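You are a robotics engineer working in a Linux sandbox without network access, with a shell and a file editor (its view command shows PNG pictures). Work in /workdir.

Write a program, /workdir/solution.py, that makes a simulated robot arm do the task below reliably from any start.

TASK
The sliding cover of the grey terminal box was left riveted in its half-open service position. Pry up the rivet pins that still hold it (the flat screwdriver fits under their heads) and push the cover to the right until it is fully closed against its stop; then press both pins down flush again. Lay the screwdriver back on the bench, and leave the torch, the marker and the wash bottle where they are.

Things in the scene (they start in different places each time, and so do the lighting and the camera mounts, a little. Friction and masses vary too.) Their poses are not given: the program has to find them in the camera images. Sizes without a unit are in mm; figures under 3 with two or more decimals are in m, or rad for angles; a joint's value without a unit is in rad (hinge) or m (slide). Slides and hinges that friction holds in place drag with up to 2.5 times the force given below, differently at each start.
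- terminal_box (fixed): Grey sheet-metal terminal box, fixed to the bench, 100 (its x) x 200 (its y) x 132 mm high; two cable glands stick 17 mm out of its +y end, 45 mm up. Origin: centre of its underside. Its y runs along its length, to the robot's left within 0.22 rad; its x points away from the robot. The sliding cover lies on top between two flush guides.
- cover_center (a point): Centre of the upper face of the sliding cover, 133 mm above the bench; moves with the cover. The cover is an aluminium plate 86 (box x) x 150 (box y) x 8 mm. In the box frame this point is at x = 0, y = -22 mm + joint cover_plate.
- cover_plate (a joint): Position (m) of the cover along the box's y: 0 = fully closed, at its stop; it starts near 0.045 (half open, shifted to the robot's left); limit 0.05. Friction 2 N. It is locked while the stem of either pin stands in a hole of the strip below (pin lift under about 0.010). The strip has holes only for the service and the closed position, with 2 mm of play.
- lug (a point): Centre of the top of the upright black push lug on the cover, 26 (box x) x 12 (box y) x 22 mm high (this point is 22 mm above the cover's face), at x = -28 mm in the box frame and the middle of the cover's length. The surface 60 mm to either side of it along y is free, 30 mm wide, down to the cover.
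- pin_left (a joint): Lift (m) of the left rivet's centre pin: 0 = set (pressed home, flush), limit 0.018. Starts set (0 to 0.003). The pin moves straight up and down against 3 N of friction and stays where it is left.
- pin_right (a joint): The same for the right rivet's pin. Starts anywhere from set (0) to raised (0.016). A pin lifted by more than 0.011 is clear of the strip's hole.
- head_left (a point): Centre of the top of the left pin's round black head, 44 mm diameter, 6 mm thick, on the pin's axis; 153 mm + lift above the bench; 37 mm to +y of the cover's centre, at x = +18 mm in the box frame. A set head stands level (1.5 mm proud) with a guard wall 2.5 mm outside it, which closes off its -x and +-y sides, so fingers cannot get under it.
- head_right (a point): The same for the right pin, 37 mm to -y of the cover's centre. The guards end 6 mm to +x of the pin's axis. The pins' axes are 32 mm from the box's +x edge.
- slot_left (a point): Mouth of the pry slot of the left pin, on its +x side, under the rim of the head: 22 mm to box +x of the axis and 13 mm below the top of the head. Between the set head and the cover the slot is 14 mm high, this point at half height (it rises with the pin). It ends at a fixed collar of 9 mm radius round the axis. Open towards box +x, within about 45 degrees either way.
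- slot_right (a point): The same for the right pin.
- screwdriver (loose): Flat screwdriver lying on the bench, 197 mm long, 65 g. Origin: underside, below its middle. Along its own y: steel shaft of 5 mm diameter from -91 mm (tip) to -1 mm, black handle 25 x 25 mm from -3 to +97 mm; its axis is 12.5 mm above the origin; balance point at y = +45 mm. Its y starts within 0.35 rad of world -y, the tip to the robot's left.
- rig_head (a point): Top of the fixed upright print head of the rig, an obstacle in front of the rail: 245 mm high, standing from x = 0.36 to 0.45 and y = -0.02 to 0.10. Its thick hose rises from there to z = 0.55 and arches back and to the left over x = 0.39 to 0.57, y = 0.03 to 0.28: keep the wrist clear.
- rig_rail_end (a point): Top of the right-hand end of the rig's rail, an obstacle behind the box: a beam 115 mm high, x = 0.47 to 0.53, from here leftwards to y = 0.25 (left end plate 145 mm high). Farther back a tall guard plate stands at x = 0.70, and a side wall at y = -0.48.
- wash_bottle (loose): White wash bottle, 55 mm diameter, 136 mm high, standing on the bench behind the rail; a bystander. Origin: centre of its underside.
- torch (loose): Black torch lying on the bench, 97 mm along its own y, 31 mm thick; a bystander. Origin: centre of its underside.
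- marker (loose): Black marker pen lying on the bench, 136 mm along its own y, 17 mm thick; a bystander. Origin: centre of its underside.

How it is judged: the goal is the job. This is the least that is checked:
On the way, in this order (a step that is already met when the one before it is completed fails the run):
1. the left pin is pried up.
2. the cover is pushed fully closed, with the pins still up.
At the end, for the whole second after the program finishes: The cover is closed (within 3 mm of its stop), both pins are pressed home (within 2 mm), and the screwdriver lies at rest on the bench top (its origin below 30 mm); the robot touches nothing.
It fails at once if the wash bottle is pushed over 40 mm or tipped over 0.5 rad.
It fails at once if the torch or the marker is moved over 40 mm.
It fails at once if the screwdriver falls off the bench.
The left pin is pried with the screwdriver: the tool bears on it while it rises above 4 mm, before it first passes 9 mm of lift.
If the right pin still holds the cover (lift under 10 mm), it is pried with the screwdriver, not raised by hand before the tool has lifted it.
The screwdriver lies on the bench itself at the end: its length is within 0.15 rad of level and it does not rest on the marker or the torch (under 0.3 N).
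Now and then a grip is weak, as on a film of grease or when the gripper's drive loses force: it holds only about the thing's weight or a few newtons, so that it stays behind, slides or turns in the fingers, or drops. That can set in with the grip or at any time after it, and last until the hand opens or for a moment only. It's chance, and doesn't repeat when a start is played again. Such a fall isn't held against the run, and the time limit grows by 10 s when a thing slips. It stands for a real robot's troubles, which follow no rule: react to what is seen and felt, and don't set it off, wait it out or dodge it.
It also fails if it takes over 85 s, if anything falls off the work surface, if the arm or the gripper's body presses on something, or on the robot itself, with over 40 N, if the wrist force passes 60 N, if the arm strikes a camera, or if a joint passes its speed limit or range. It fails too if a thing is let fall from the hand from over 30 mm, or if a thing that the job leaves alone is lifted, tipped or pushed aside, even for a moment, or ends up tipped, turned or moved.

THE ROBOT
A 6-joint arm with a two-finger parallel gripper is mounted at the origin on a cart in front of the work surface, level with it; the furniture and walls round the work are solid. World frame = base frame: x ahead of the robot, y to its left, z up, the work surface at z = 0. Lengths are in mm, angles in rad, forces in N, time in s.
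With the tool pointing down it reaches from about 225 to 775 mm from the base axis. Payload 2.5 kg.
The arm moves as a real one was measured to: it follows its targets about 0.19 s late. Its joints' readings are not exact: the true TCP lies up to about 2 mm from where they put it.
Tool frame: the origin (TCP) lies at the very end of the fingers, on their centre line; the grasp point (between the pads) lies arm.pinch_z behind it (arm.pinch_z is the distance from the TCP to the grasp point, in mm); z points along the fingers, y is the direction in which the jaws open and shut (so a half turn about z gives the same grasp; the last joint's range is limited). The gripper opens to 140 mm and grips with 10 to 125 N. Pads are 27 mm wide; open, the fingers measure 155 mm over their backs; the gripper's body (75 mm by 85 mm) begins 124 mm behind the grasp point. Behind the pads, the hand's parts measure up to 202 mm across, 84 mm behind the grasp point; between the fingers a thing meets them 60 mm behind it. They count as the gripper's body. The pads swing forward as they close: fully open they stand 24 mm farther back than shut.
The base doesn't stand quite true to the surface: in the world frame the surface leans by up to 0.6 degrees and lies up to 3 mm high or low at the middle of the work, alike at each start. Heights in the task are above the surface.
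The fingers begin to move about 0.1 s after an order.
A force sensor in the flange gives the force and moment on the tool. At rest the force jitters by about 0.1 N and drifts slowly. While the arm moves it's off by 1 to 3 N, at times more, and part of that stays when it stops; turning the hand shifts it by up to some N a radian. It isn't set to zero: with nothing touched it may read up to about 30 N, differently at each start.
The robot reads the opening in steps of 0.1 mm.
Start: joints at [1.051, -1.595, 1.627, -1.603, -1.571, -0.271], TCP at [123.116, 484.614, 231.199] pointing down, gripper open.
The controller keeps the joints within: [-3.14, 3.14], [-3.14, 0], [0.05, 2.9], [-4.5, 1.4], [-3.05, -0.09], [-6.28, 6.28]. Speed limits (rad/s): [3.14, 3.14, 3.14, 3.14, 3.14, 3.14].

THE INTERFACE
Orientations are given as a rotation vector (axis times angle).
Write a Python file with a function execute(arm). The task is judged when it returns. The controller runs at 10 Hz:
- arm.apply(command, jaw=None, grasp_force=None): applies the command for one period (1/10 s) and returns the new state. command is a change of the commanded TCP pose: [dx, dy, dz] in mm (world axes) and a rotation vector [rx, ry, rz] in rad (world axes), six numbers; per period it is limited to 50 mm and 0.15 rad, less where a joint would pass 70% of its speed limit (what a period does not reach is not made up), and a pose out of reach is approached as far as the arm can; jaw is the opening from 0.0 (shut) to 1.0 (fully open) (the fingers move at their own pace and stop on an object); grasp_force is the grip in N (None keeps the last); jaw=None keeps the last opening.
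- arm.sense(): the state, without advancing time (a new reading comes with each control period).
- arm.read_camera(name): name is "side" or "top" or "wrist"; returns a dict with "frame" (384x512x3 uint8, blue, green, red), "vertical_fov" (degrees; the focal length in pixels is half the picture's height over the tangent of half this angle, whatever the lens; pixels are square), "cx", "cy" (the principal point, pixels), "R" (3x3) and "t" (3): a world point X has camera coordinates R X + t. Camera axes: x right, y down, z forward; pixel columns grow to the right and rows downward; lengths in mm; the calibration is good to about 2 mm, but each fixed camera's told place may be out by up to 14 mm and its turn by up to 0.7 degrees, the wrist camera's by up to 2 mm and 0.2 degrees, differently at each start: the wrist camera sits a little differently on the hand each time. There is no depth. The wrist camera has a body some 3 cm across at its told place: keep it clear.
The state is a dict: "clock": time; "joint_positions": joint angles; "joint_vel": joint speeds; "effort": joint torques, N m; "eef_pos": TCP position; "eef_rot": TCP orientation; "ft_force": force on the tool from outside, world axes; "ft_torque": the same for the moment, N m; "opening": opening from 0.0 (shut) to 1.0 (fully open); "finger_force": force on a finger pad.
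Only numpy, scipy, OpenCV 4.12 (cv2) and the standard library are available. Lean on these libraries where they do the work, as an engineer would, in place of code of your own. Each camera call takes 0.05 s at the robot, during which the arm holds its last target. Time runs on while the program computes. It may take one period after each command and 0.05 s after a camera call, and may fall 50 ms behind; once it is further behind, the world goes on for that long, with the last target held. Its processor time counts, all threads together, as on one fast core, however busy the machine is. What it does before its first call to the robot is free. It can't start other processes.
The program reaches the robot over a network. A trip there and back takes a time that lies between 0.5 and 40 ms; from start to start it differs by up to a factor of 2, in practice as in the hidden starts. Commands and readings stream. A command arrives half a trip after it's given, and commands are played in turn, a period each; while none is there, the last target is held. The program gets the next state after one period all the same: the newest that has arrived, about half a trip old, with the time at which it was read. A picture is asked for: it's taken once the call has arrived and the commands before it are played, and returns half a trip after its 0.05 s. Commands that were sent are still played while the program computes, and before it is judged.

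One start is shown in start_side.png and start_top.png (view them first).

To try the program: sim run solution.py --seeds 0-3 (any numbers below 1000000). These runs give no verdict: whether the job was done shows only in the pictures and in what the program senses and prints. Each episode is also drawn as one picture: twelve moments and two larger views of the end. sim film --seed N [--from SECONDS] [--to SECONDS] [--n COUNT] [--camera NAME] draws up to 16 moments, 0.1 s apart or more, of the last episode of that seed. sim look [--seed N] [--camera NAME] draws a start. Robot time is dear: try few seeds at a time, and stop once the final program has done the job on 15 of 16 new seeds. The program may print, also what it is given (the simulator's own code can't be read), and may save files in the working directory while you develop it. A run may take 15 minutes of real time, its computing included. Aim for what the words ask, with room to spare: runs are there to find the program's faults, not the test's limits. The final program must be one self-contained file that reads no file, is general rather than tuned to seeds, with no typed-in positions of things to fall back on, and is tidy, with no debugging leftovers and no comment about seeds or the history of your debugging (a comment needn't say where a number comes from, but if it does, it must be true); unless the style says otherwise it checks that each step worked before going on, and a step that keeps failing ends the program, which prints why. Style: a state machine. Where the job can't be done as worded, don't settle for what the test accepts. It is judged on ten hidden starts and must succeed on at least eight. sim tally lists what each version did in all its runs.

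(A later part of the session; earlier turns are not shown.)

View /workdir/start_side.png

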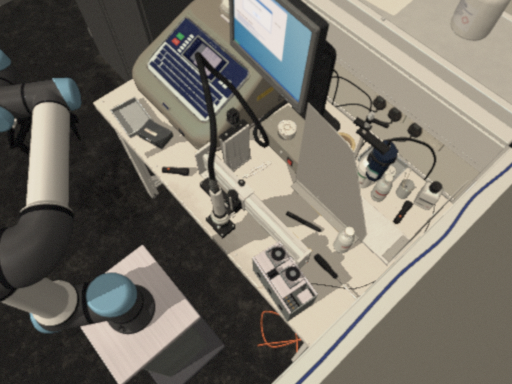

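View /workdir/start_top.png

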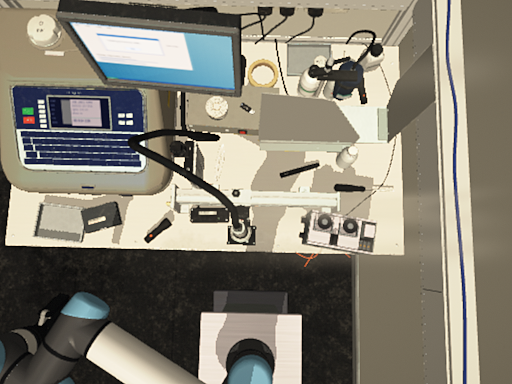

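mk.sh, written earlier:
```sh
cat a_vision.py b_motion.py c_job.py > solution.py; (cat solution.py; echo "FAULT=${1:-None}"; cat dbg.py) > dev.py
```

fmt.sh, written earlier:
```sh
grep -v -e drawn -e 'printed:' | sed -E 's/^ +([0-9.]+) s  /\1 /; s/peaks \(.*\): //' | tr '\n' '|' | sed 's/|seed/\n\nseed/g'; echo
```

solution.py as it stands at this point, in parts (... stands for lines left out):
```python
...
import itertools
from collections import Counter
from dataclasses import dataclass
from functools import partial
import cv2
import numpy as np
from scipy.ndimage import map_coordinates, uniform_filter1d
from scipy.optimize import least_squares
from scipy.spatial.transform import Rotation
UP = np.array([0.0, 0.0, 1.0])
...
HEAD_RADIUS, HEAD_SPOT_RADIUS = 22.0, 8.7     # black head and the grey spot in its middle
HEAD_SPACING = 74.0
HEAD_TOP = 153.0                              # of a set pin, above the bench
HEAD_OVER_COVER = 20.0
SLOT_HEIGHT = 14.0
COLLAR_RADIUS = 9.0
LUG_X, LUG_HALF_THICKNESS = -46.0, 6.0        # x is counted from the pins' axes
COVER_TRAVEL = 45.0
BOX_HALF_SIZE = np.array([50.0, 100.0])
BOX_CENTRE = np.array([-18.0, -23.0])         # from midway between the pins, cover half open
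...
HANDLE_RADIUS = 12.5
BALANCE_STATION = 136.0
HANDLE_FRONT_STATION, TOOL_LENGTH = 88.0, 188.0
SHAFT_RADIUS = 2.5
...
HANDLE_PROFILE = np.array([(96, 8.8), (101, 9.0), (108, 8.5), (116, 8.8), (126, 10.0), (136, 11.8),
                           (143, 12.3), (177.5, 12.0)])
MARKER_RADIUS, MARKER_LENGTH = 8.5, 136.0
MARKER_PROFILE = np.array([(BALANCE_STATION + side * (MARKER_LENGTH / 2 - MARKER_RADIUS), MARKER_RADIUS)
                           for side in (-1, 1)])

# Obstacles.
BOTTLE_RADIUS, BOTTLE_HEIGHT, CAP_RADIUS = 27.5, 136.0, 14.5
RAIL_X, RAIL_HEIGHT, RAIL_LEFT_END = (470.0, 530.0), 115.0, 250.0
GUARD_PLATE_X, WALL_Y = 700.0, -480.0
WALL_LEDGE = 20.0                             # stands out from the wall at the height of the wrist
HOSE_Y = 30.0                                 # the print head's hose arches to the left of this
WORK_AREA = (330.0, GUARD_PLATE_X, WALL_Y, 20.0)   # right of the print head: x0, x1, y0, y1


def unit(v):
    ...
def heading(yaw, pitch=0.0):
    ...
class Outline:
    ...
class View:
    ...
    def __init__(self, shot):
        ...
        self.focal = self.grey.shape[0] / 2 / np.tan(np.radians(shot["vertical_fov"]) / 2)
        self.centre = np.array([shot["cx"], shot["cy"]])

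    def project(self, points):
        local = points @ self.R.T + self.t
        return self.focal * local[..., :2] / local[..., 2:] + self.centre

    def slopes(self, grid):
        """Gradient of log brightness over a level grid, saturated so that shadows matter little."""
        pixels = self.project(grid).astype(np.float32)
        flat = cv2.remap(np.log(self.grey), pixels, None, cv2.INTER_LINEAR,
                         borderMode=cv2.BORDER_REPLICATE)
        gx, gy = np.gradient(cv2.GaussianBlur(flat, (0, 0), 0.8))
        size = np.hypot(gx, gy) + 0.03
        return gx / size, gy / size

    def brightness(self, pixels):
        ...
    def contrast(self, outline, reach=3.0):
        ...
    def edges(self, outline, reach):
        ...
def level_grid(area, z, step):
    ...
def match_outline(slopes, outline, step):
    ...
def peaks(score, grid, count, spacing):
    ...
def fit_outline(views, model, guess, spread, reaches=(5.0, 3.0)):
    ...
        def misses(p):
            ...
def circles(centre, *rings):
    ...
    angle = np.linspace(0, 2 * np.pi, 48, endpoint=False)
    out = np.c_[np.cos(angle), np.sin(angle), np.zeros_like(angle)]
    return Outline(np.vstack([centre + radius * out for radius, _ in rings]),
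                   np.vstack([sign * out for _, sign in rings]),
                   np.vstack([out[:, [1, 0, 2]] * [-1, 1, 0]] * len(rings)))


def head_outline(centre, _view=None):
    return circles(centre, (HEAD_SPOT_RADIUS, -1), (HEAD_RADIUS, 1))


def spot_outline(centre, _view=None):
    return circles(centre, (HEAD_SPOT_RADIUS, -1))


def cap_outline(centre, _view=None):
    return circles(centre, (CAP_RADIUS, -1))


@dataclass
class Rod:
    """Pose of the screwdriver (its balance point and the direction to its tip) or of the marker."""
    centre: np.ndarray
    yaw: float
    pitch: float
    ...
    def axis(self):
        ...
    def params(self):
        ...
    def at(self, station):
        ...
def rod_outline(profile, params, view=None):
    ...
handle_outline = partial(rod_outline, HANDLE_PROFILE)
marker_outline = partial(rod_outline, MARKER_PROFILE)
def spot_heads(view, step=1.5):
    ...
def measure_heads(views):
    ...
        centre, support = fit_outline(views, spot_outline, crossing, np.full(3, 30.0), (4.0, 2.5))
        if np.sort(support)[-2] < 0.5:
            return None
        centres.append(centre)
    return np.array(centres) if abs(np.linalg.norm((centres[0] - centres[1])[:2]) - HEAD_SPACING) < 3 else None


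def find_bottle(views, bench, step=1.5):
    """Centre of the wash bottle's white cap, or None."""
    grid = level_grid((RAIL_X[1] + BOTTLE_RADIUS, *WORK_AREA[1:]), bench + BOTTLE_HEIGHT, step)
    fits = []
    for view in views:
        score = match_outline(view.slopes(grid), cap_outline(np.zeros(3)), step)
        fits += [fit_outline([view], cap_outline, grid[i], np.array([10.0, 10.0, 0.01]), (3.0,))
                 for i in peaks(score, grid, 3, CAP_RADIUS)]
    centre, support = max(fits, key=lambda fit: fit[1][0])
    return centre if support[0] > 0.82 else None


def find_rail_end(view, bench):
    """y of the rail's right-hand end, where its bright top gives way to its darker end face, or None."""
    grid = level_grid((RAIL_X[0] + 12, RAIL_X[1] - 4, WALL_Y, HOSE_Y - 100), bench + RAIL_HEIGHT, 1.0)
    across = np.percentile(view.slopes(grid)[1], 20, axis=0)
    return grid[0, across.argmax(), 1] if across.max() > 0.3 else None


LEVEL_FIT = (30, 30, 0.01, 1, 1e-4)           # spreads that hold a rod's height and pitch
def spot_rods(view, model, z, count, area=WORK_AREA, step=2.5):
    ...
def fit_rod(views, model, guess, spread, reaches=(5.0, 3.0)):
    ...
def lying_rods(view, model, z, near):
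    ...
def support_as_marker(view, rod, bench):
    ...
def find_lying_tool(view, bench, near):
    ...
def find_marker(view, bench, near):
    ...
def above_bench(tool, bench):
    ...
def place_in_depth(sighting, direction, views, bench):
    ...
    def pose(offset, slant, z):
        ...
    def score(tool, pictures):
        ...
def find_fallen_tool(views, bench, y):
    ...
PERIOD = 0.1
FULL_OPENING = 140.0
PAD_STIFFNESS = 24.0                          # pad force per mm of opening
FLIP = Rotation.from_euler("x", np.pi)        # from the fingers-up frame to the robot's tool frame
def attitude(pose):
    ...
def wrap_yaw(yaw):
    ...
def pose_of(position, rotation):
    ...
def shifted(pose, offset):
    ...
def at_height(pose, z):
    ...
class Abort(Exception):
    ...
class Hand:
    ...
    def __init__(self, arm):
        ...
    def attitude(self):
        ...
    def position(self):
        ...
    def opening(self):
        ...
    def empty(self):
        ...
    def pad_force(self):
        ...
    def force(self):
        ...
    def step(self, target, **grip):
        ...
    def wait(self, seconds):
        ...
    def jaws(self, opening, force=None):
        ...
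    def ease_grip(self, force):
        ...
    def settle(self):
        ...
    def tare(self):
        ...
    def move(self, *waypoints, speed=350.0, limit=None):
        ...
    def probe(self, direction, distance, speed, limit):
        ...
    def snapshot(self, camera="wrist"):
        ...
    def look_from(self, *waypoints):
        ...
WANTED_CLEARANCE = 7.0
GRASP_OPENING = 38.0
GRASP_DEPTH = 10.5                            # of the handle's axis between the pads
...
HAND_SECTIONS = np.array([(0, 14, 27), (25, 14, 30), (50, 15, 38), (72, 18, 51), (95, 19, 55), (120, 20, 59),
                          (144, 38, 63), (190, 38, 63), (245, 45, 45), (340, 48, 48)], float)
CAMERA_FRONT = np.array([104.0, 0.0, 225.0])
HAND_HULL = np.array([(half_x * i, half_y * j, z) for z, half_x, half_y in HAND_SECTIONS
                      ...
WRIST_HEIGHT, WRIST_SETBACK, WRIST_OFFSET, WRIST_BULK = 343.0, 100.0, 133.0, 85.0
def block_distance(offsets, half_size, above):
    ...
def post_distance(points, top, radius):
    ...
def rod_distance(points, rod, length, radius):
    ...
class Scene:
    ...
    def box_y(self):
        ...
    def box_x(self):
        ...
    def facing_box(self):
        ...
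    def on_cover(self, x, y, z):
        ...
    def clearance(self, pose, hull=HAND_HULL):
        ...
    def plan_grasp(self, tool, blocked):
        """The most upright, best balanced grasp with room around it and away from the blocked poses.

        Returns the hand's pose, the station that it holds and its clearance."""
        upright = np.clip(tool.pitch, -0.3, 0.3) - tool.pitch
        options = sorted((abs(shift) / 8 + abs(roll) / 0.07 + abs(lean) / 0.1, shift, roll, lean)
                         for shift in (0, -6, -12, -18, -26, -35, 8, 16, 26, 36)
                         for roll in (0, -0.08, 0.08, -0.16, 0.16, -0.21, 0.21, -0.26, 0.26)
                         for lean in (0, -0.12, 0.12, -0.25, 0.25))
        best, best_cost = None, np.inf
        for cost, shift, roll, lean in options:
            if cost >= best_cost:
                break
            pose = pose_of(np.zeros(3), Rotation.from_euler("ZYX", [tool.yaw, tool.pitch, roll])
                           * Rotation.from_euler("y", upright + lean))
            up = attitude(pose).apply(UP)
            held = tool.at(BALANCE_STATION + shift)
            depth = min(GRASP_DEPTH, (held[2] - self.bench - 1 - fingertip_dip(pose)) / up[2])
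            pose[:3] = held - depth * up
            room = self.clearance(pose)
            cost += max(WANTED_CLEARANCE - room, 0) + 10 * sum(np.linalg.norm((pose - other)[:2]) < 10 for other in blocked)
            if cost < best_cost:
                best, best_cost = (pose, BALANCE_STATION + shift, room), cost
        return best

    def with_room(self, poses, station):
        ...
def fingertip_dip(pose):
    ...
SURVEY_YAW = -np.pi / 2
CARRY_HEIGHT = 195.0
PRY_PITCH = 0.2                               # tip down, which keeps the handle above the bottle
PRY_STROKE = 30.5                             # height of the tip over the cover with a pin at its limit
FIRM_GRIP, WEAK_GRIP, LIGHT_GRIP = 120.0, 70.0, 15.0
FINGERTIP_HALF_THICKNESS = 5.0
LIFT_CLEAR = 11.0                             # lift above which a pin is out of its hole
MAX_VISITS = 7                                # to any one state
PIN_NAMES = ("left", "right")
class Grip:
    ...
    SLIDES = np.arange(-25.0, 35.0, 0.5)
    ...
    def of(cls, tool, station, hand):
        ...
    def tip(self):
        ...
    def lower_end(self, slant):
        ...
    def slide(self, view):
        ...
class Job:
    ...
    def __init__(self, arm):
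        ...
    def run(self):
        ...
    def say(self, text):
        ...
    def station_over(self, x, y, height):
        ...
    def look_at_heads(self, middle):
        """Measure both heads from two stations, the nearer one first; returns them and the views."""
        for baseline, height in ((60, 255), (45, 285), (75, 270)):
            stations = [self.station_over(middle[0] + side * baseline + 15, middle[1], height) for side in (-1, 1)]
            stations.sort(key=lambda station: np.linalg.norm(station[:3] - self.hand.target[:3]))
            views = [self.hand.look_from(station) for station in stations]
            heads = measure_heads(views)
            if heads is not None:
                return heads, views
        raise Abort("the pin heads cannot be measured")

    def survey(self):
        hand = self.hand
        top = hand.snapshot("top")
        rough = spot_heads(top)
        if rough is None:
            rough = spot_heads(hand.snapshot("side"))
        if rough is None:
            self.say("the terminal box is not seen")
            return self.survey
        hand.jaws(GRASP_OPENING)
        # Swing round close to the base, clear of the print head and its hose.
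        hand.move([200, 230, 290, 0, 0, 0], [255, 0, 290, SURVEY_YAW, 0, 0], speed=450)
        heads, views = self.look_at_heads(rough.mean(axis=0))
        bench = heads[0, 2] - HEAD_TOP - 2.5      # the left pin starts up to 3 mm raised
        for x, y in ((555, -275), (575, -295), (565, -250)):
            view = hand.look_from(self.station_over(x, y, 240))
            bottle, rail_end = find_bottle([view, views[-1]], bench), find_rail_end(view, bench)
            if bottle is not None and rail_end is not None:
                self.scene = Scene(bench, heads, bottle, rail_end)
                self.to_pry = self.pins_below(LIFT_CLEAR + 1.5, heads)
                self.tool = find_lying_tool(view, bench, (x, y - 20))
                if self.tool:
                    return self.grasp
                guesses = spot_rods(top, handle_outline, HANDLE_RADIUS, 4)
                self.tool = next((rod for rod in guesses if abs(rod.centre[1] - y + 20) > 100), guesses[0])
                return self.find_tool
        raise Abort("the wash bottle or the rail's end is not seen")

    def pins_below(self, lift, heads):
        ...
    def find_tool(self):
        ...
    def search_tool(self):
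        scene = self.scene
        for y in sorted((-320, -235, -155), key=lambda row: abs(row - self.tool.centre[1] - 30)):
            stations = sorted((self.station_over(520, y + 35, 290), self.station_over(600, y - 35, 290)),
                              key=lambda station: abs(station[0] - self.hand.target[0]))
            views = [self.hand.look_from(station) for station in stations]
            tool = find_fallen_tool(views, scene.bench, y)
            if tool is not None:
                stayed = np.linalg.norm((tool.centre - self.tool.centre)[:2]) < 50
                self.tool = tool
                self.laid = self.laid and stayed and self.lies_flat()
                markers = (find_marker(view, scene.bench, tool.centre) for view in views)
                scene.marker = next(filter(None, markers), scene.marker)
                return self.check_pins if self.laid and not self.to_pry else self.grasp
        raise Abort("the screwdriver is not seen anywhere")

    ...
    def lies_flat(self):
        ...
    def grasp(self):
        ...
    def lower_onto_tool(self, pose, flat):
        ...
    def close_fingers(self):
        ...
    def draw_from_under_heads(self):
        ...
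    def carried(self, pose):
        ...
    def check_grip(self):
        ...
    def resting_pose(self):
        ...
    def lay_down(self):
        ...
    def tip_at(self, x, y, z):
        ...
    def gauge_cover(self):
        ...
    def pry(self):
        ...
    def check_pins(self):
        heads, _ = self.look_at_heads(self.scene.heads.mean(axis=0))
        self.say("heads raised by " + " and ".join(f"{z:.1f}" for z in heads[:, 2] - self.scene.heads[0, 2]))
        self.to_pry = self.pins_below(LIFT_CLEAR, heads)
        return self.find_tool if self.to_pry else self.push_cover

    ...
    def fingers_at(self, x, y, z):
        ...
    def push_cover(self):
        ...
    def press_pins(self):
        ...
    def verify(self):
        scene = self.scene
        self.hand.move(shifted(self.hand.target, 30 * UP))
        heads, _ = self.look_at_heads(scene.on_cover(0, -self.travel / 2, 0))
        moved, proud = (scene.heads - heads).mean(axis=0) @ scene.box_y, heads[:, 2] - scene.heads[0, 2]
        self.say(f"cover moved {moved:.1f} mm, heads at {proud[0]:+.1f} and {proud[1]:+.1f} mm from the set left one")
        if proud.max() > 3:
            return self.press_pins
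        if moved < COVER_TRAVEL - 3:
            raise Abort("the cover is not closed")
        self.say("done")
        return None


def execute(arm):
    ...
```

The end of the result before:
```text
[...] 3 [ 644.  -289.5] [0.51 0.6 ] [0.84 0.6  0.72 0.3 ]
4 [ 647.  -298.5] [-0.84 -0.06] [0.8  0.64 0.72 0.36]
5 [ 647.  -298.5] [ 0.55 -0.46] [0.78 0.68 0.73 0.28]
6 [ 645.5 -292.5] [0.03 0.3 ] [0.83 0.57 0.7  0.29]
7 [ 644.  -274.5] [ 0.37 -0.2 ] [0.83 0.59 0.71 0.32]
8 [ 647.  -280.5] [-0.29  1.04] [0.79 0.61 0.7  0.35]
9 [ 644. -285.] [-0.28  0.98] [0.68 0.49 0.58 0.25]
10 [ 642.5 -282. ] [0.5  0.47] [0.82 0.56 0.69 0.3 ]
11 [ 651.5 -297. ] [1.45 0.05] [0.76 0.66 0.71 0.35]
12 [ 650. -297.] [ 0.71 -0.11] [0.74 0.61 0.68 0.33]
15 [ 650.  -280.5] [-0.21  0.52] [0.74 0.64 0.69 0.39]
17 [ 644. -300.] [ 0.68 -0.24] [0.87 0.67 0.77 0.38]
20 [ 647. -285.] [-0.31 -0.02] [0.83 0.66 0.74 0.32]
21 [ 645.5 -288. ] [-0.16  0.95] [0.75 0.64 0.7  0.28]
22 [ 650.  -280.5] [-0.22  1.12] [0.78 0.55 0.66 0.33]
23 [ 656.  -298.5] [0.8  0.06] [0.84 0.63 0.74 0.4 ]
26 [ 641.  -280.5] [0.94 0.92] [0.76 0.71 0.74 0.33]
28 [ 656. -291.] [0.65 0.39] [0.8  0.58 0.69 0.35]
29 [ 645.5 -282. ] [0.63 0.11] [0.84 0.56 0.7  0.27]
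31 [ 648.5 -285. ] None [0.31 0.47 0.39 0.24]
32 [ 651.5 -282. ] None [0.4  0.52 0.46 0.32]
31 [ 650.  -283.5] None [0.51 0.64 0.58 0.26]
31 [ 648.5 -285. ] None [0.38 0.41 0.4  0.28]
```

```bash
cd /workdir; python3 - <<'E'
def sub(s,a,b):
    assert s.count(a)==1,(s.count(a),a); return s.replace(a,b)
s=open('a_vision.py').read()
s=sub(s,"def slopes(self, grid):","def slopes(self, grid, softness=0.03):")
s=sub(s,"np.hypot(gx, gy) + 0.03","np.hypot(gx, gy) + softness")
s=sub(s,'''def cap_outline(centre, _view=None):
    return circles(centre, (CAP_RADIUS, -1))


''','')
s=sub(s,"BOTTLE_RADIUS, BOTTLE_HEIGHT, CAP_RADIUS = 27.5, 136.0, 14.5\n","BOTTLE_RADIUS, BOTTLE_HEIGHT = 27.5, 136.0\nBOTTLE_CIRCLES = ((14.5, BOTTLE_HEIGHT), (27.0, 90.0))   # radius and height of its cap and its shoulder\n")
a=s.index("def find_bottle"); b=s.index("def find_rail_end")
s=s[:a]+'''def roundness(view, grid, radius, step):
    """How well a circle of edges fits at each grid cell; doubling the angles makes their polarity irrelevant."""
    gx, gy = view.slopes(grid, softness=0.006)
    ring = circles(np.zeros(3), (radius, 1))
    nx, ny = ring.normals[:, :2].T
    ring.normals = np.c_[nx * nx - ny * ny, 2 * nx * ny]
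    return match_outline((gx * gx - gy * gy, 2 * gx * gy), ring, step)


def find_bottle(views, bench, step=1.5):
    """Centre of the top of the wash bottle, or None unless one place clearly stands out."""
    area = (RAIL_X[1] + BOTTLE_RADIUS, *WORK_AREA[1:])
    score = np.mean([roundness(view, level_grid(area, bench + height, step), radius, step)
                     for view in views for radius, height in BOTTLE_CIRCLES], axis=0)
    grid = level_grid(area, bench + BOTTLE_HEIGHT, step)
    best, second = peaks(score, grid, 2, 15.0)
    return grid[best] if score[best] > max(0.3, 1.35 * score[second]) else None


'''+s[b:]
s=sub(s,"def head_outline(centre, _view=None):","def head_outline(centre):")
s=sub(s,"def spot_outline(centre, _view=None):","def spot_outline(centre, _view):")
open('a_vision.py','w').write(s)
s=open('c_job.py').read()
s=sub(s,'''            cost += max(WANTED_CLEARANCE - room, 0) + 10 * sum(np.linalg.norm((pose - other)[:2]) < 10 for other in blocked)
''','''            cost += max(WANTED_CLEARANCE - room, 0)
            cost += 10 * sum(np.linalg.norm((pose - other)[:2]) < 10 for other in blocked)
''')
s=sub(s,"stations, the nearer one first; returns them and the views.","stations, the nearer one first.")
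s=sub(s,'''            views = [self.hand.look_from(station) for station in stations]
            heads = measure_heads(views)
            if heads is not None:
                return heads, views
''','''            heads = measure_heads([self.hand.look_from(station) for station in stations])
            if heads is not None:
                return heads
''')
s=s.replace("heads, _ = self.look_at_heads","heads = self.look_at_heads")
s=sub(s,"heads, views = self.look_at_heads(rough.mean(axis=0))","heads, views = self.look_at_heads(rough.mean(axis=0)), []")
s=sub(s,'''            bottle, rail_end = find_bottle([view, views[-1]], bench), find_rail_end(view, bench)
''','''            views.append(view)
            bottle, rail_end = find_bottle(views, bench), find_rail_end(view, bench)
''')
s=sub(s,"((555, -275), (575, -295), (565, -250))","((555, -275), (575, -295), (565, -250), (525, -285))")
open('c_job.py','w').write(s)
E
sh mk.sh; awk 'length>120' solution.py; python3 - <<'E'
from solution import *
import pickle
for k in range(1,33):
    ims,log=pickle.load(open('d/r%d.pkl'%k,'rb')); print(k,find_bottle([View(ims[3][1])],2.5),end='; ')
E
sim run solution.py --seeds 203 | sh fmt.sh; sed -n '1,/^# -*  *the job/p' solution.py
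```

```text
1 [ 652.  -297.   138.5]; 2 [ 638.5 -282.   138.5]; 3 [ 644.5 -289.5  138.5]; 4 [ 647.5 -298.5  138.5]; 5 [ 646.  -298.5  138.5]; 6 [ 646.  -292.5  138.5]; 7 [ 644.5 -274.5  138.5]; 8 [ 647.5 -280.5  138.5]; 9 [ 644.5 -285.   138.5]; 10 [ 641.5 -282.   138.5]; 11 [ 650.5 -297.   138.5]; 12 [ 649.  -295.5  138.5]; 13 [ 646.  -292.5  138.5]; 14 [ 652.  -297.   138.5]; 15 [ 650.5 -280.5  138.5]; 16 [ 644.5 -274.5  138.5]; 17 [ 644.5 -300.   138.5]; 18 [ 650.5 -280.5  138.5]; 19 [ 647.5 -289.5  138.5]; 20 [ 647.5 -285.   138.5]; 21 [ 644.5 -288.   138.5]; 22 [ 650.5 -280.5  138.5]; 23 [ 655.  -298.5  138.5]; 24 [ 644.5 -274.5  138.5]; 25 [ 644.5 -288.   138.5]; 26 [ 640.  -282.   138.5]; 27 [ 640.  -282.   138.5]; 28 [ 656.5 -291.   138.5]; 29 [ 644.5 -282.   138.5]; 30 [ 644.5 -282.   138.5]; 31 [ 647.5 -285.   138.5]; 32 [ 652.  -282.   138.5]; seed 203: ran (51.68 s, 0.09 s of it while the program computed)|  {'wrist_N': 23.23, 'joint_speed': 0.44}|0.0 survey|5.9 grasp|9.2 close_fingers|10.8 gauge_cover|15.1 pry|19.4 pry|24.1 lay_down|29.2 find_tool|30.7 check_pins|32.9 heads raised by 15.6 and 15.4|32.9 push_cover|39.5 the cover has moved 44.6 mm|39.5 press_pins|47.0 verify|50.3 cover moved 45.4 mm, heads at -2.4 and -2.9 mm from the set left one|50.3 done|1 run|
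"""Pry up the two rivet pins, close the terminal box's cover and press the pins home.

Units are mm, rad, N and s.  A hand pose is [x, y, z, yaw, pitch, roll]: the TCP, and the Euler
angles of a frame whose x points to the wrist camera's side and whose z points up the fingers.
The screwdriver is held with its tip on the camera's side.
"""
import itertools
from collections import Counter
from dataclasses import dataclass
from functools import partial

import cv2
import numpy as np
from scipy.ndimage import map_coordinates, uniform_filter1d
from scipy.optimize import least_squares
from scipy.spatial.transform import Rotation

UP = np.array([0.0, 0.0, 1.0])

# The terminal box.
HEAD_RADIUS, HEAD_SPOT_RADIUS = 22.0, 8.7     # black head and the grey spot in its middle
HEAD_SPACING = 74.0
HEAD_TOP = 153.0                              # of a set pin, above the bench
HEAD_OVER_COVER = 20.0
SLOT_HEIGHT = 14.0
COLLAR_RADIUS = 9.0
LUG_X, LUG_HALF_THICKNESS = -46.0, 6.0        # x is counted from the pins' axes
COVER_TRAVEL = 45.0
BOX_HALF_SIZE = np.array([50.0, 100.0])
BOX_CENTRE = np.array([-18.0, -23.0])         # from midway between the pins, cover half open

# The screwdriver; "station" is the distance from its tip along its axis.
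HANDLE_RADIUS = 12.5
BALANCE_STATION = 136.0
HANDLE_FRONT_STATION, TOOL_LENGTH = 88.0, 188.0
SHAFT_RADIUS = 2.5
# Silhouettes as (station, radius) of a row of balls; the marker is described in the same way.
HANDLE_PROFILE = np.array([(96, 8.8), (101, 9.0), (108, 8.5), (116, 8.8), (126, 10.0), (136, 11.8),
                           (143, 12.3), (177.5, 12.0)])
MARKER_RADIUS, MARKER_LENGTH = 8.5, 136.0
MARKER_PROFILE = np.array([(BALANCE_STATION + side * (MARKER_LENGTH / 2 - MARKER_RADIUS), MARKER_RADIUS)
                           for side in (-1, 1)])

# Obstacles.
BOTTLE_RADIUS, BOTTLE_HEIGHT = 27.5, 136.0
BOTTLE_CIRCLES = ((14.5, BOTTLE_HEIGHT), (27.0, 90.0))   # radius and height of its cap and its shoulder
RAIL_X, RAIL_HEIGHT, RAIL_LEFT_END = (470.0, 530.0), 115.0, 250.0
GUARD_PLATE_X, WALL_Y = 700.0, -480.0
WALL_LEDGE = 20.0                             # stands out from the wall at the height of the wrist
HOSE_Y = 30.0                                 # the print head's hose arches to the left of this
WORK_AREA = (330.0, GUARD_PLATE_X, WALL_Y, 20.0)   # right of the print head: x0, x1, y0, y1


def unit(v):
    return v / np.linalg.norm(v, axis=-1, keepdims=True)


def heading(yaw, pitch=0.0):
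    """Unit vector with the given yaw that dips by the given pitch."""
    return np.array([np.cos(yaw) * np.cos(pitch), np.sin(yaw) * np.cos(pitch), -np.sin(pitch)])


# ---------------------------------------------------------------------------------- vision

@dataclass
class Outline:
    """Points on an expected edge, the directions to its brighter side, and its tangents."""
    points: np.ndarray
    normals: np.ndarray
    tangents: np.ndarray


class View:
    """One picture with its calibration."""

    def __init__(self, shot):
        self.grey = cv2.cvtColor(shot["frame"], cv2.COLOR_BGR2GRAY).astype(np.float32) + 8.0
        self.smooth = cv2.GaussianBlur(self.grey, (0, 0), 0.6)
        self.R, self.t = np.asarray(shot["R"]), np.asarray(shot["t"])
        self.eye = -self.R.T @ self.t
        self.focal = self.grey.shape[0] / 2 / np.tan(np.radians(shot["vertical_fov"]) / 2)
        self.centre = np.array([shot["cx"], shot["cy"]])

    def project(self, points):
        local = points @ self.R.T + self.t
        return self.focal * local[..., :2] / local[..., 2:] + self.centre

    def slopes(self, grid, softness=0.03):
        """Gradient of log brightness over a level grid, saturated so that shadows matter little."""
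        pixels = self.project(grid).astype(np.float32)
        flat = cv2.remap(np.log(self.grey), pixels, None, cv2.INTER_LINEAR,
                         borderMode=cv2.BORDER_REPLICATE)
        gx, gy = np.gradient(cv2.GaussianBlur(flat, (0, 0), 0.8))
        size = np.hypot(gx, gy) + softness
        return gx / size, gy / size

    def brightness(self, pixels):
        return map_coordinates(self.smooth, [pixels[..., 1], pixels[..., 0]], order=1, mode="nearest")

    def contrast(self, outline, reach=3.0):
        """Mean saturated step in brightness across an outline, from -1 to 1."""
        outer, inner = (self.brightness(self.project(outline.points + side * outline.normals))
                        for side in (reach, -reach))
        return np.mean(np.tanh(2 * np.log(outer / inner)))

    def edges(self, outline, reach):
        """Edge points found within reach of an outline, and which of them are distinct."""
        offsets = np.linspace(-reach, reach, 33)
        pixels = self.project(outline.points[:, None] + outline.normals[:, None] * offsets[:, None])
        values = self.brightness(pixels)
        rise = np.maximum(np.gradient(values, axis=1), 0)
        peak = np.gradient(np.log(values), offsets, axis=1)
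        near = np.abs(offsets - offsets[peak.argmax(axis=1), None]) < 2.0
        weights = rise ** 2 * near + 1e-9
        shift = weights @ offsets / weights.sum(axis=1)
        inside = ((pixels > 0) & (pixels < np.array(self.grey.shape[::-1]) - 1)).all(axis=(1, 2))
        return outline.points + outline.normals * shift[:, None], inside & (peak.max(axis=1) > 0.06)


def level_grid(area, z, step):
    x, y = np.meshgrid(np.arange(area[0], area[1], step), np.arange(area[2], area[3], step), indexing="ij")
    return np.dstack([x, y, np.full_like(x, z)])


def match_outline(slopes, outline, step):
    """How well an outline about the origin fits at each grid cell, from -1 to 1."""
    cells = np.rint(outline.points[:, :2] / step).astype(int)
    half = np.abs(cells).max(axis=0)
    score = 0.0
    for slope, normal in zip(slopes, outline.normals.T):
        kernel = np.zeros(2 * half + 1, np.float32)
        np.add.at(kernel, tuple((cells + half).T), normal / len(cells))
        score = score + cv2.filter2D(slope, -1, kernel, borderType=cv2.BORDER_CONSTANT)
    return score


def peaks(score, grid, count, spacing):
    """Grid indices of the highest scores that lie a given distance apart."""
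    score, found = score.copy(), []
    for _ in range(count):
        found.append(np.unravel_index(score.argmax(), score.shape))
        score[np.linalg.norm(grid - grid[found[-1]], axis=-1) < spacing] = -np.inf
    return found


def fit_outline(views, model, guess, spread, reaches=(5.0, 3.0)):
    """Fit model(parameters, view) to the pictures' edges, each parameter loosely tied to its guess.

    Returns the parameters and, for each view, the share of the outline that lies on an edge."""
    params = guess = np.asarray(guess, float)
    for reach in reaches:
        planes = []
        for view in views:
            outline = model(params, view)
            found, distinct = view.edges(outline, reach)
            planes.append((unit(np.cross(found - view.eye, outline.tangents)), distinct))

        def misses(p):
            return [np.sum((model(p, view).points - view.eye) * normal, axis=1) * distinct
                    for view, (normal, distinct) in zip(views, planes)]

        params = least_squares(lambda p: np.concatenate(misses(p) + [(p - guess) / spread]), params,
                               loss="soft_l1", f_scale=0.4, x_scale=spread, max_nfev=6).x
    return params, np.array([view.edges(model(params, view), 0.8)[1].mean() for view in views])


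def circles(centre, *rings):
    """Outline of level circles, each given as (radius, +1 if brighter outside else -1)."""
    angle = np.linspace(0, 2 * np.pi, 48, endpoint=False)
    out = np.c_[np.cos(angle), np.sin(angle), np.zeros_like(angle)]
    return Outline(np.vstack([centre + radius * out for radius, _ in rings]),
                   np.vstack([sign * out for _, sign in rings]),
                   np.vstack([out[:, [1, 0, 2]] * [-1, 1, 0]] * len(rings)))


def head_outline(centre):
    return circles(centre, (HEAD_SPOT_RADIUS, -1), (HEAD_RADIUS, 1))


def spot_outline(centre, _view):
    return circles(centre, (HEAD_SPOT_RADIUS, -1))


@dataclass
class Rod:
    """Pose of the screwdriver (its balance point and the direction to its tip) or of the marker."""
    centre: np.ndarray
    yaw: float
    pitch: float

    @property
    def axis(self):
        return heading(self.yaw, self.pitch)

    @property
    def params(self):
        return np.r_[self.centre, self.yaw, self.pitch]

    def at(self, station):
        return self.centre + np.multiply.outer(BALANCE_STATION - station, self.axis)


def rod_outline(profile, params, view=None):
    """Silhouette of a black rod at [x, y, z, yaw, pitch]; from straight above if there is no view."""
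    rod = Rod(params[:3], *params[3:])
    sight = unit(rod.centre - view.eye) if view else -UP
    side = unit(np.cross(rod.axis, sight))
    ahead = np.cross(sight, side)
    flank = np.linspace(profile[0, 0], profile[-1, 0], 18)
    radii = np.interp(flank, *profile.T)[:, None]
    arc = np.linspace(-1.1, 1.1, 9)[:, None]
    front, rear = (sign * np.cos(arc) * ahead + np.sin(arc) * side for sign in (1, -1))
    points = np.vstack([rod.at(flank) + radii * side, rod.at(flank) - radii * side,
                        rod.at(flank[0]) + radii[0] * front, rod.at(flank[-1]) + radii[-1] * rear])
    normals = np.vstack([np.tile(side, (len(flank), 1)), np.tile(-side, (len(flank), 1)), front, rear])
    return Outline(points, normals, np.cross(normals, sight))


handle_outline = partial(rod_outline, HANDLE_PROFILE)
marker_outline = partial(rod_outline, MARKER_PROFILE)


def spot_heads(view, step=1.5):
    """Rough places of the left and the right head in one picture, or None."""
    grid = level_grid((WORK_AREA[0], RAIL_X[1], *WORK_AREA[2:]), HEAD_TOP + 9, step)
    score = match_outline(view.slopes(grid), head_outline(np.zeros(3)), step)
    best = peaks(score, grid, 4, HEAD_RADIUS)
    pairs = [(score[a] + score[b], grid[a], grid[b]) for a, b in itertools.permutations(best, 2)
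             if grid[a][1] - grid[b][1] > 0.8 * HEAD_SPACING and min(score[a], score[b]) > 0.45
             and abs(np.linalg.norm(grid[a] - grid[b]) - HEAD_SPACING) < 10]
    return np.array(max(pairs, key=lambda pair: pair[0])[1:]) if pairs else None


def measure_heads(views):
    """Centres of the tops of the left and the right head, from views some way apart, or None."""
    sightings = [(view, heads) for view in views if (heads := spot_heads(view)) is not None]
    if len(sightings) < 2:
        return None
    views, centres = [view for view, _ in sightings], []
    for pin in range(2):
        rays = [unit(heads[pin] - view.eye) for view, heads in sightings]
        across = [np.eye(3) - np.outer(ray, ray) for ray in rays]
        crossing = np.linalg.solve(sum(across), sum(a @ view.eye for a, view in zip(across, views)))
        centre, support = fit_outline(views, spot_outline, crossing, np.full(3, 30.0), (4.0, 2.5))
        if np.sort(support)[-2] < 0.5:
            return None
        centres.append(centre)
    return np.array(centres) if abs(np.linalg.norm((centres[0] - centres[1])[:2]) - HEAD_SPACING) < 3 else None


def roundness(view, grid, radius, step):
    """How well a circle of edges fits at each grid cell; doubling the angles makes their polarity irrelevant."""
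    gx, gy = view.slopes(grid, softness=0.006)
    ring = circles(np.zeros(3), (radius, 1))
    nx, ny = ring.normals[:, :2].T
    ring.normals = np.c_[nx * nx - ny * ny, 2 * nx * ny]
    return match_outline((gx * gx - gy * gy, 2 * gx * gy), ring, step)


def find_bottle(views, bench, step=1.5):
    """Centre of the top of the wash bottle, or None unless one place clearly stands out."""
    area = (RAIL_X[1] + BOTTLE_RADIUS, *WORK_AREA[1:])
    score = np.mean([roundness(view, level_grid(area, bench + height, step), radius, step)
                     for view in views for radius, height in BOTTLE_CIRCLES], axis=0)
    grid = level_grid(area, bench + BOTTLE_HEIGHT, step)
    best, second = peaks(score, grid, 2, 15.0)
    return grid[best] if score[best] > max(0.3, 1.35 * score[second]) else None


def find_rail_end(view, bench):
    """y of the rail's right-hand end, where its bright top gives way to its darker end face, or None."""
    grid = level_grid((RAIL_X[0] + 12, RAIL_X[1] - 4, WALL_Y, HOSE_Y - 100), bench + RAIL_HEIGHT, 1.0)
    across = np.percentile(view.slopes(grid)[1], 20, axis=0)
    return grid[0, across.argmax(), 1] if across.max() > 0.3 else None


LEVEL_FIT = (30, 30, 0.01, 1, 1e-4)           # spreads that hold a rod's height and pitch


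def spot_rods(view, model, z, count, area=WORK_AREA, step=2.5):
    """The likeliest level poses of a rod at height z in one picture, best first."""
    grid = level_grid(area, z, step)
    slopes = view.slopes(grid)
    yaws = np.linspace(-np.pi, np.pi, 40, endpoint=False)
    scores = np.array([match_outline(slopes, model(np.array([0, 0, 0, yaw, 0])), step) for yaw in yaws])
    return [Rod(grid[i], yaws[scores[:, i[0], i[1]].argmax()], 0.0)
            for i in peaks(scores.max(axis=0), grid, count, 30.0)]


def fit_rod(views, model, guess, spread, reaches=(5.0, 3.0)):
    params, support = fit_outline(views, model, guess.params, np.array(spread), reaches)
    return Rod(params[:3], *params[3:]), support


def lying_rods(view, model, z, near):
    """Fits of a rod lying level at height z near a point, as (rod, support), the likeliest first."""
    area = (near[0] - 130, near[0] + 130, near[1] - 150, near[1] + 150)
    for guess in spot_rods(view, model, z, 3, area):
        rod, support = fit_rod([view], model, guess, LEVEL_FIT, (8.0, 5.0, 3.0))
        yield rod, support[0]


def support_as_marker(view, rod, bench):
    """How well the marker would explain what was taken for the handle."""
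    guesses = (Rod(np.r_[rod.at(station)[:2], bench + MARKER_RADIUS], rod.yaw, 0.0) for station in (120, 156))
    return max(fit_rod([view], marker_outline, guess, LEVEL_FIT)[1][0] for guess in guesses)


def find_lying_tool(view, bench, near):
    """The screwdriver lying flat on the bench near a point, or None."""
    return next((rod for rod, support in lying_rods(view, handle_outline, bench + HANDLE_RADIUS, near)
                 if support > 0.92 and support > support_as_marker(view, rod, bench) + 0.1), None)


def find_marker(view, bench, near):
    """The marker lying near a point, or None."""
    return next((rod for rod, support in lying_rods(view, marker_outline, bench + MARKER_RADIUS, near)
                 if support > 0.8), None)


def above_bench(tool, bench):
    heights = tool.at(np.array([0.0, HANDLE_FRONT_STATION, TOOL_LENGTH]))[:, 2] - bench
    return np.all(heights > [-12, 3, -3])


def place_in_depth(sighting, direction, views, bench):
    """Of the poses that look like the sighting in the first view, the one that suits both views best."""
    eye = views[0].eye
    sight = unit(sighting.centre - eye)
    ahead = direction * unit(sighting.axis - sight * (sighting.axis @ sight))

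    def pose(offset, slant, z):
        ray = sighting.centre + offset * ahead - eye
        axis = np.cos(slant) * ahead + np.sin(slant) * sight
        return Rod(eye + ray * (z - eye[2]) / ray[2], np.arctan2(axis[1], axis[0]), -np.arcsin(axis[2]))

    def score(tool, pictures):
        return sum(view.contrast(handle_outline(tool.params, view)) for view in pictures)

    offset, slant = max(itertools.product(np.linspace(-20, 20, 11), (0.0, 0.35, 0.55, 0.7, 0.85, 1.0, 1.1)),
                        key=lambda shape: score(pose(*shape, sighting.centre[2]), views[:1]))
    tools = [pose(offset, sign * slant, z) for sign in (1, -1) for z in bench + np.arange(HANDLE_RADIUS, 185, 8)]
    return max(tools, key=lambda tool: score(tool, views) if above_bench(tool, bench) else -np.inf)


def find_fallen_tool(views, bench, y):
    """The screwdriver at any height and slant near the given y, from a pair of views, or None."""
    area = (*WORK_AREA[:2], y - 140, y + 140)
    for height, pair in itertools.product((HANDLE_RADIUS, 80.0, 145.0), itertools.permutations(views)):
        sightings = [fit_rod(pair[:1], handle_outline, guess, (30, 30, 40, 1, 0.05), (5.0,))
                     for guess in spot_rods(pair[0], handle_outline, bench + height, 3, area)]
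        sighting, support = max(sightings, key=lambda fit: fit[1][0])
        if support[0] < 0.68:
            continue
        fits = [fit_rod(views, handle_outline, place_in_depth(sighting, direction, pair, bench),
                        (30, 30, 30, 1, 1), (7.0, 5.0, 3.0, 3.0)) for direction in (1, -1)]
        tool, support = max(fits, key=lambda fit: fit[1].mean() * above_bench(fit[0], bench))
        if above_bench(tool, bench) and support.mean() > max(0.9, support_as_marker(pair[0], tool, bench) + 0.1):
            return tool
    return None


# ---------------------------------------------------------------------------------- motion

PERIOD = 0.1
FULL_OPENING = 140.0
PAD_STIFFNESS = 24.0                          # pad force per mm of opening
FLIP = Rotation.from_euler("x", np.pi)        # from the fingers-up frame to the robot's tool frame


def attitude(pose):
    return Rotation.from_euler("ZYX", pose[3:])


def wrap_yaw(yaw):
    """The equivalent yaw below zero, so that no turn sweeps the tip or the camera past the guard plate."""
    return yaw % (2 * np.pi) - 2 * np.pi


def pose_of(position, rotation):
    yaw, pitch, roll = rotation.as_euler("ZYX")
    return np.r_[position, wrap_yaw(yaw), pitch, roll]


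def shifted(pose, offset):
    return np.r_[pose[:3] + offset, pose[3:]]


def at_height(pose, z):
    return np.r_[pose[:2], z, pose[3:]]


class Abort(Exception):
    """The job cannot go on."""


class Hand:
    """Free and force-guarded moves of the hand."""

    def __init__(self, arm):
        self.arm = arm
        self.state = arm.sense()
        self.target = np.r_[self.position, self.attitude.as_euler("ZYX")]
        self.zero = self.state["ft_force"]

    @property
    def attitude(self):
        return Rotation.from_rotvec(self.state["eef_rot"]) * FLIP.inv()

    @property
    def position(self):
        return self.state["eef_pos"]

    @property
    def opening(self):
        return self.state["opening"] * FULL_OPENING

    @property
    def empty(self):
        return self.opening < 2

    @property
    def pad_force(self):
        return self.state["finger_force"]

    @property
    def force(self):
        return self.state["ft_force"] - self.zero

    def step(self, target, **grip):
        turn = (attitude(target) * attitude(self.target).inv()).as_rotvec()
        self.state = self.arm.apply(np.r_[target[:3] - self.target[:3], turn], **grip)
        self.target = np.array(target)

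    def wait(self, seconds):
        for _ in range(round(seconds / PERIOD)):
            self.step(self.target)

    def jaws(self, opening, force=None):
        self.step(self.target, jaw=opening / FULL_OPENING, grasp_force=force)

    def ease_grip(self, force):
        """The drive is self-locking, so the fingers must back off before they close with less force."""
        if self.pad_force > 2 * force:
            self.jaws(self.opening + (self.pad_force - force) / PAD_STIFFNESS)
            self.wait(PERIOD)
        self.jaws(0.0, force)

    def settle(self):
        for _ in range(8):
            if np.linalg.norm(self.position - self.target[:3]) < 1.5 and np.abs(self.state["joint_vel"]).max() < 0.02:
                return
            self.wait(PERIOD)
        if np.linalg.norm(self.position - self.target[:3]) > 15:
            raise Abort("the arm does not reach its target")

    def tare(self):
        self.settle()
        self.zero = self.state["ft_force"]

    def move(self, *waypoints, speed=350.0, limit=None):
        """Run through the waypoints with rounded corners.

        With a force limit, back off and return False if it is reached or the fingers lose their load."""
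        opening = self.opening
        path = np.array([self.target, *waypoints])
        legs = np.diff(path, axis=0)
        times = np.maximum(np.linalg.norm(legs[:, :3], axis=1) / speed, np.linalg.norm(legs[:, 3:], axis=1) / 1.35)
        knots = np.r_[0, np.cumsum(times + 1e-6)]
        ticks = np.linspace(0, knots[-1], int(np.ceil(knots[-1] / PERIOD)) + 1)
        samples = np.array([np.interp(ticks, knots, column) for column in path.T]).T
        blended = uniform_filter1d(np.vstack([samples, samples[-1]]), 3, axis=0, mode="nearest")
        for done, target in enumerate(blended):
            self.step(target)
            if limit and (np.linalg.norm(self.force) > limit or self.opening < opening - 8):
                for earlier in (done - 2, done - 4):      # the arm is about three periods behind
                    self.step(blended[max(earlier, 0)])
                return False
        return True

    def probe(self, direction, distance, speed, limit):
        """Creep along a direction until it is resisted with the limit force.

        Returns the TCP position at that moment, or None if the whole distance was free."""
        start = self.target
        steps = int(np.ceil(distance / (speed * PERIOD)))
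        for travel in np.r_[np.linspace(0, distance, steps + 1)[1:], distance, distance]:
            self.step(shifted(start, direction * travel))
            if -self.force @ direction > limit:
                contact = self.position
                self.step(shifted(start, direction * ((contact - start[:3]) @ direction - 2.0)))
                return contact
        return None

    def snapshot(self, camera="wrist"):
        return View(self.arm.read_camera(camera))

    def look_from(self, *waypoints):
        self.move(*waypoints)
        self.settle()
        return self.snapshot()


# ---------------------------------------------------------------------------------- clearances

WANTED_CLEARANCE = 7.0
GRASP_OPENING = 38.0
GRASP_DEPTH = 10.5                            # of the handle's axis between the pads
# Sections through the hand at that opening: height above the TCP, half size along x and along y.
HAND_SECTIONS = np.array([(0, 14, 27), (25, 14, 30), (50, 15, 38), (72, 18, 51), (95, 19, 55), (120, 20, 59),
                          (144, 38, 63), (190, 38, 63), (245, 45, 45), (340, 48, 48)], float)
CAMERA_FRONT = np.array([104.0, 0.0, 225.0])
HAND_HULL = np.array([(half_x * i, half_y * j, z) for z, half_x, half_y in HAND_SECTIONS
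                      for i in (-1, 0, 1) for j in (-1, -0.6, 0.6, 1)] + [CAMERA_FRONT])
WRIST_HEIGHT, WRIST_SETBACK, WRIST_OFFSET, WRIST_BULK = 343.0, 100.0, 133.0, 85.0


def block_distance(offsets, half_size, above):
    """Signed distance to an upright block, from offsets to its centre line and heights above its top."""
    outside = np.c_[np.abs(offsets) - half_size, above]
    return np.linalg.norm(np.maximum(outside, 0), axis=1) + np.minimum(outside.max(axis=1), 0)


def post_distance(points, top, radius):
    return block_distance(np.linalg.norm(points[:, :2] - top[:2], axis=1), radius, points[:, 2] - top[2])


def rod_distance(points, rod, length, radius):
    along = np.clip((points - rod.centre) @ rod.axis, radius - length / 2, length / 2 - radius)
    return np.linalg.norm(points - rod.centre - np.outer(along, rod.axis), axis=1) - radius


@dataclass
class Scene:
    """What the survey found; heads are the left and right head at the start."""
    bench: float
    heads: np.ndarray
    bottle: np.ndarray
    rail_end: float
    marker: Rod = None        # looked for only once the screwdriver has fallen

    @property
    def box_y(self):
        return unit((self.heads[0] - self.heads[1]) * [1, 1, 0])

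    @property
    def box_x(self):
        return np.cross(self.box_y, UP)

    @property
    def facing_box(self):
        """Yaw of the hand that points the screwdriver at the slots."""
        return wrap_yaw(np.arctan2(-self.box_x[1], -self.box_x[0]))

    def on_cover(self, x, y, z):
        """A point given from midway between the pins on the face of the half-open cover."""
        origin = np.r_[self.heads.mean(axis=0)[:2], self.bench + HEAD_TOP - HEAD_OVER_COVER]
        return origin + x * self.box_x + y * self.box_y + z * UP

    def clearance(self, pose, hull=HAND_HULL):
        """Least distance of the hand and wrist from the obstacles on the way straight down to a pose."""
        turn = attitude(pose)
        points = (pose[:3] + turn.apply(hull) + np.multiply.outer([0, 25, 50, 90], UP)[:, None]).reshape(-1, 3)
        rail = np.array([RAIL_X, (self.rail_end, RAIL_LEFT_END)])
        box = self.on_cover(*BOX_CENTRE, 0)
        wrist = pose[:3] + turn.apply(WRIST_HEIGHT * UP)
        reach = np.sqrt(wrist[:2] @ wrist[:2] - WRIST_OFFSET ** 2)
        arm_yaw = np.arctan2(wrist[1], wrist[0]) - np.arctan2(WRIST_OFFSET, reach)
        forearm_end_y = (reach - WRIST_SETBACK) * np.sin(arm_yaw) - WRIST_BULK
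        return min(
            post_distance(points, self.bottle, BOTTLE_RADIUS).min(),
            block_distance(points[:, :2] - rail.mean(axis=1), np.ptp(rail, axis=1) / 2,
                           points[:, 2] - self.bench - RAIL_HEIGHT).min(),
            block_distance((points - box) @ np.c_[self.box_x, self.box_y], BOX_HALF_SIZE, points[:, 2] - box[2]).min(),
            *(post_distance(points, head, HEAD_RADIUS).min() for head in self.heads),
            rod_distance(points, self.marker, MARKER_LENGTH, MARKER_RADIUS).min() if self.marker else np.inf,
            GUARD_PLATE_X - points[:, 0].max(),
            HOSE_Y - HAND_SECTIONS[-1, 1] - wrist[1],
            min(points[:, 1].min(), forearm_end_y) - WALL_Y - WALL_LEDGE)

    def plan_grasp(self, tool, blocked):
        """The most upright, best balanced grasp with room around it and away from the blocked poses.

        Returns the hand's pose, the station that it holds and its clearance."""
        upright = np.clip(tool.pitch, -0.3, 0.3) - tool.pitch
        options = sorted((abs(shift) / 8 + abs(roll) / 0.07 + abs(lean) / 0.1, shift, roll, lean)
                         for shift in (0, -6, -12, -18, -26, -35, 8, 16, 26, 36)
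                         for roll in (0, -0.08, 0.08, -0.16, 0.16, -0.21, 0.21, -0.26, 0.26)
                         for lean in (0, -0.12, 0.12, -0.25, 0.25))
        best, best_cost = None, np.inf
        for cost, shift, roll, lean in options:
            if cost >= best_cost:
                break
            pose = pose_of(np.zeros(3), Rotation.from_euler("ZYX", [tool.yaw, tool.pitch, roll])
                           * Rotation.from_euler("y", upright + lean))
            up = attitude(pose).apply(UP)
            held = tool.at(BALANCE_STATION + shift)
            depth = min(GRASP_DEPTH, (held[2] - self.bench - 1 - fingertip_dip(pose)) / up[2])
            pose[:3] = held - depth * up
            room = self.clearance(pose)
            cost += max(WANTED_CLEARANCE - room, 0)
            cost += 10 * sum(np.linalg.norm((pose - other)[:2]) < 10 for other in blocked)
            if cost < best_cost:
                best, best_cost = (pose, BALANCE_STATION + shift, room), cost
        return best

    def with_room(self, poses, station):
        """One of the poses, nudged aside if need be, where both the hand and the screwdriver have room."""
        tool = [(station - along, side * (HANDLE_RADIUS if along > 80 else SHAFT_RADIUS), GRASP_DEPTH)
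                for along in np.linspace(0, TOOL_LENGTH, 15) for side in (-1, 0, 1)]
        hull = np.vstack([HAND_HULL, tool])
        nudges = [np.zeros(3)] + [size * heading(yaw) for size in (5, 10, 16) for yaw in np.arange(8) * np.pi / 4]
        spots = [shifted(pose, nudge) for pose in poses for nudge in nudges]
        return min(spots, key=lambda spot: np.linalg.norm(spot - poses[0]) / 6
                   + max(WANTED_CLEARANCE - self.clearance(spot, hull), 0))


def fingertip_dip(pose):
    """How far the lowest corner of the open fingertips lies below the TCP."""
    return -attitude(pose).apply(HAND_HULL[HAND_HULL[:, 2] == 0])[:, 2].min()


# ---------------------------------------------------------------------------------- the job
```

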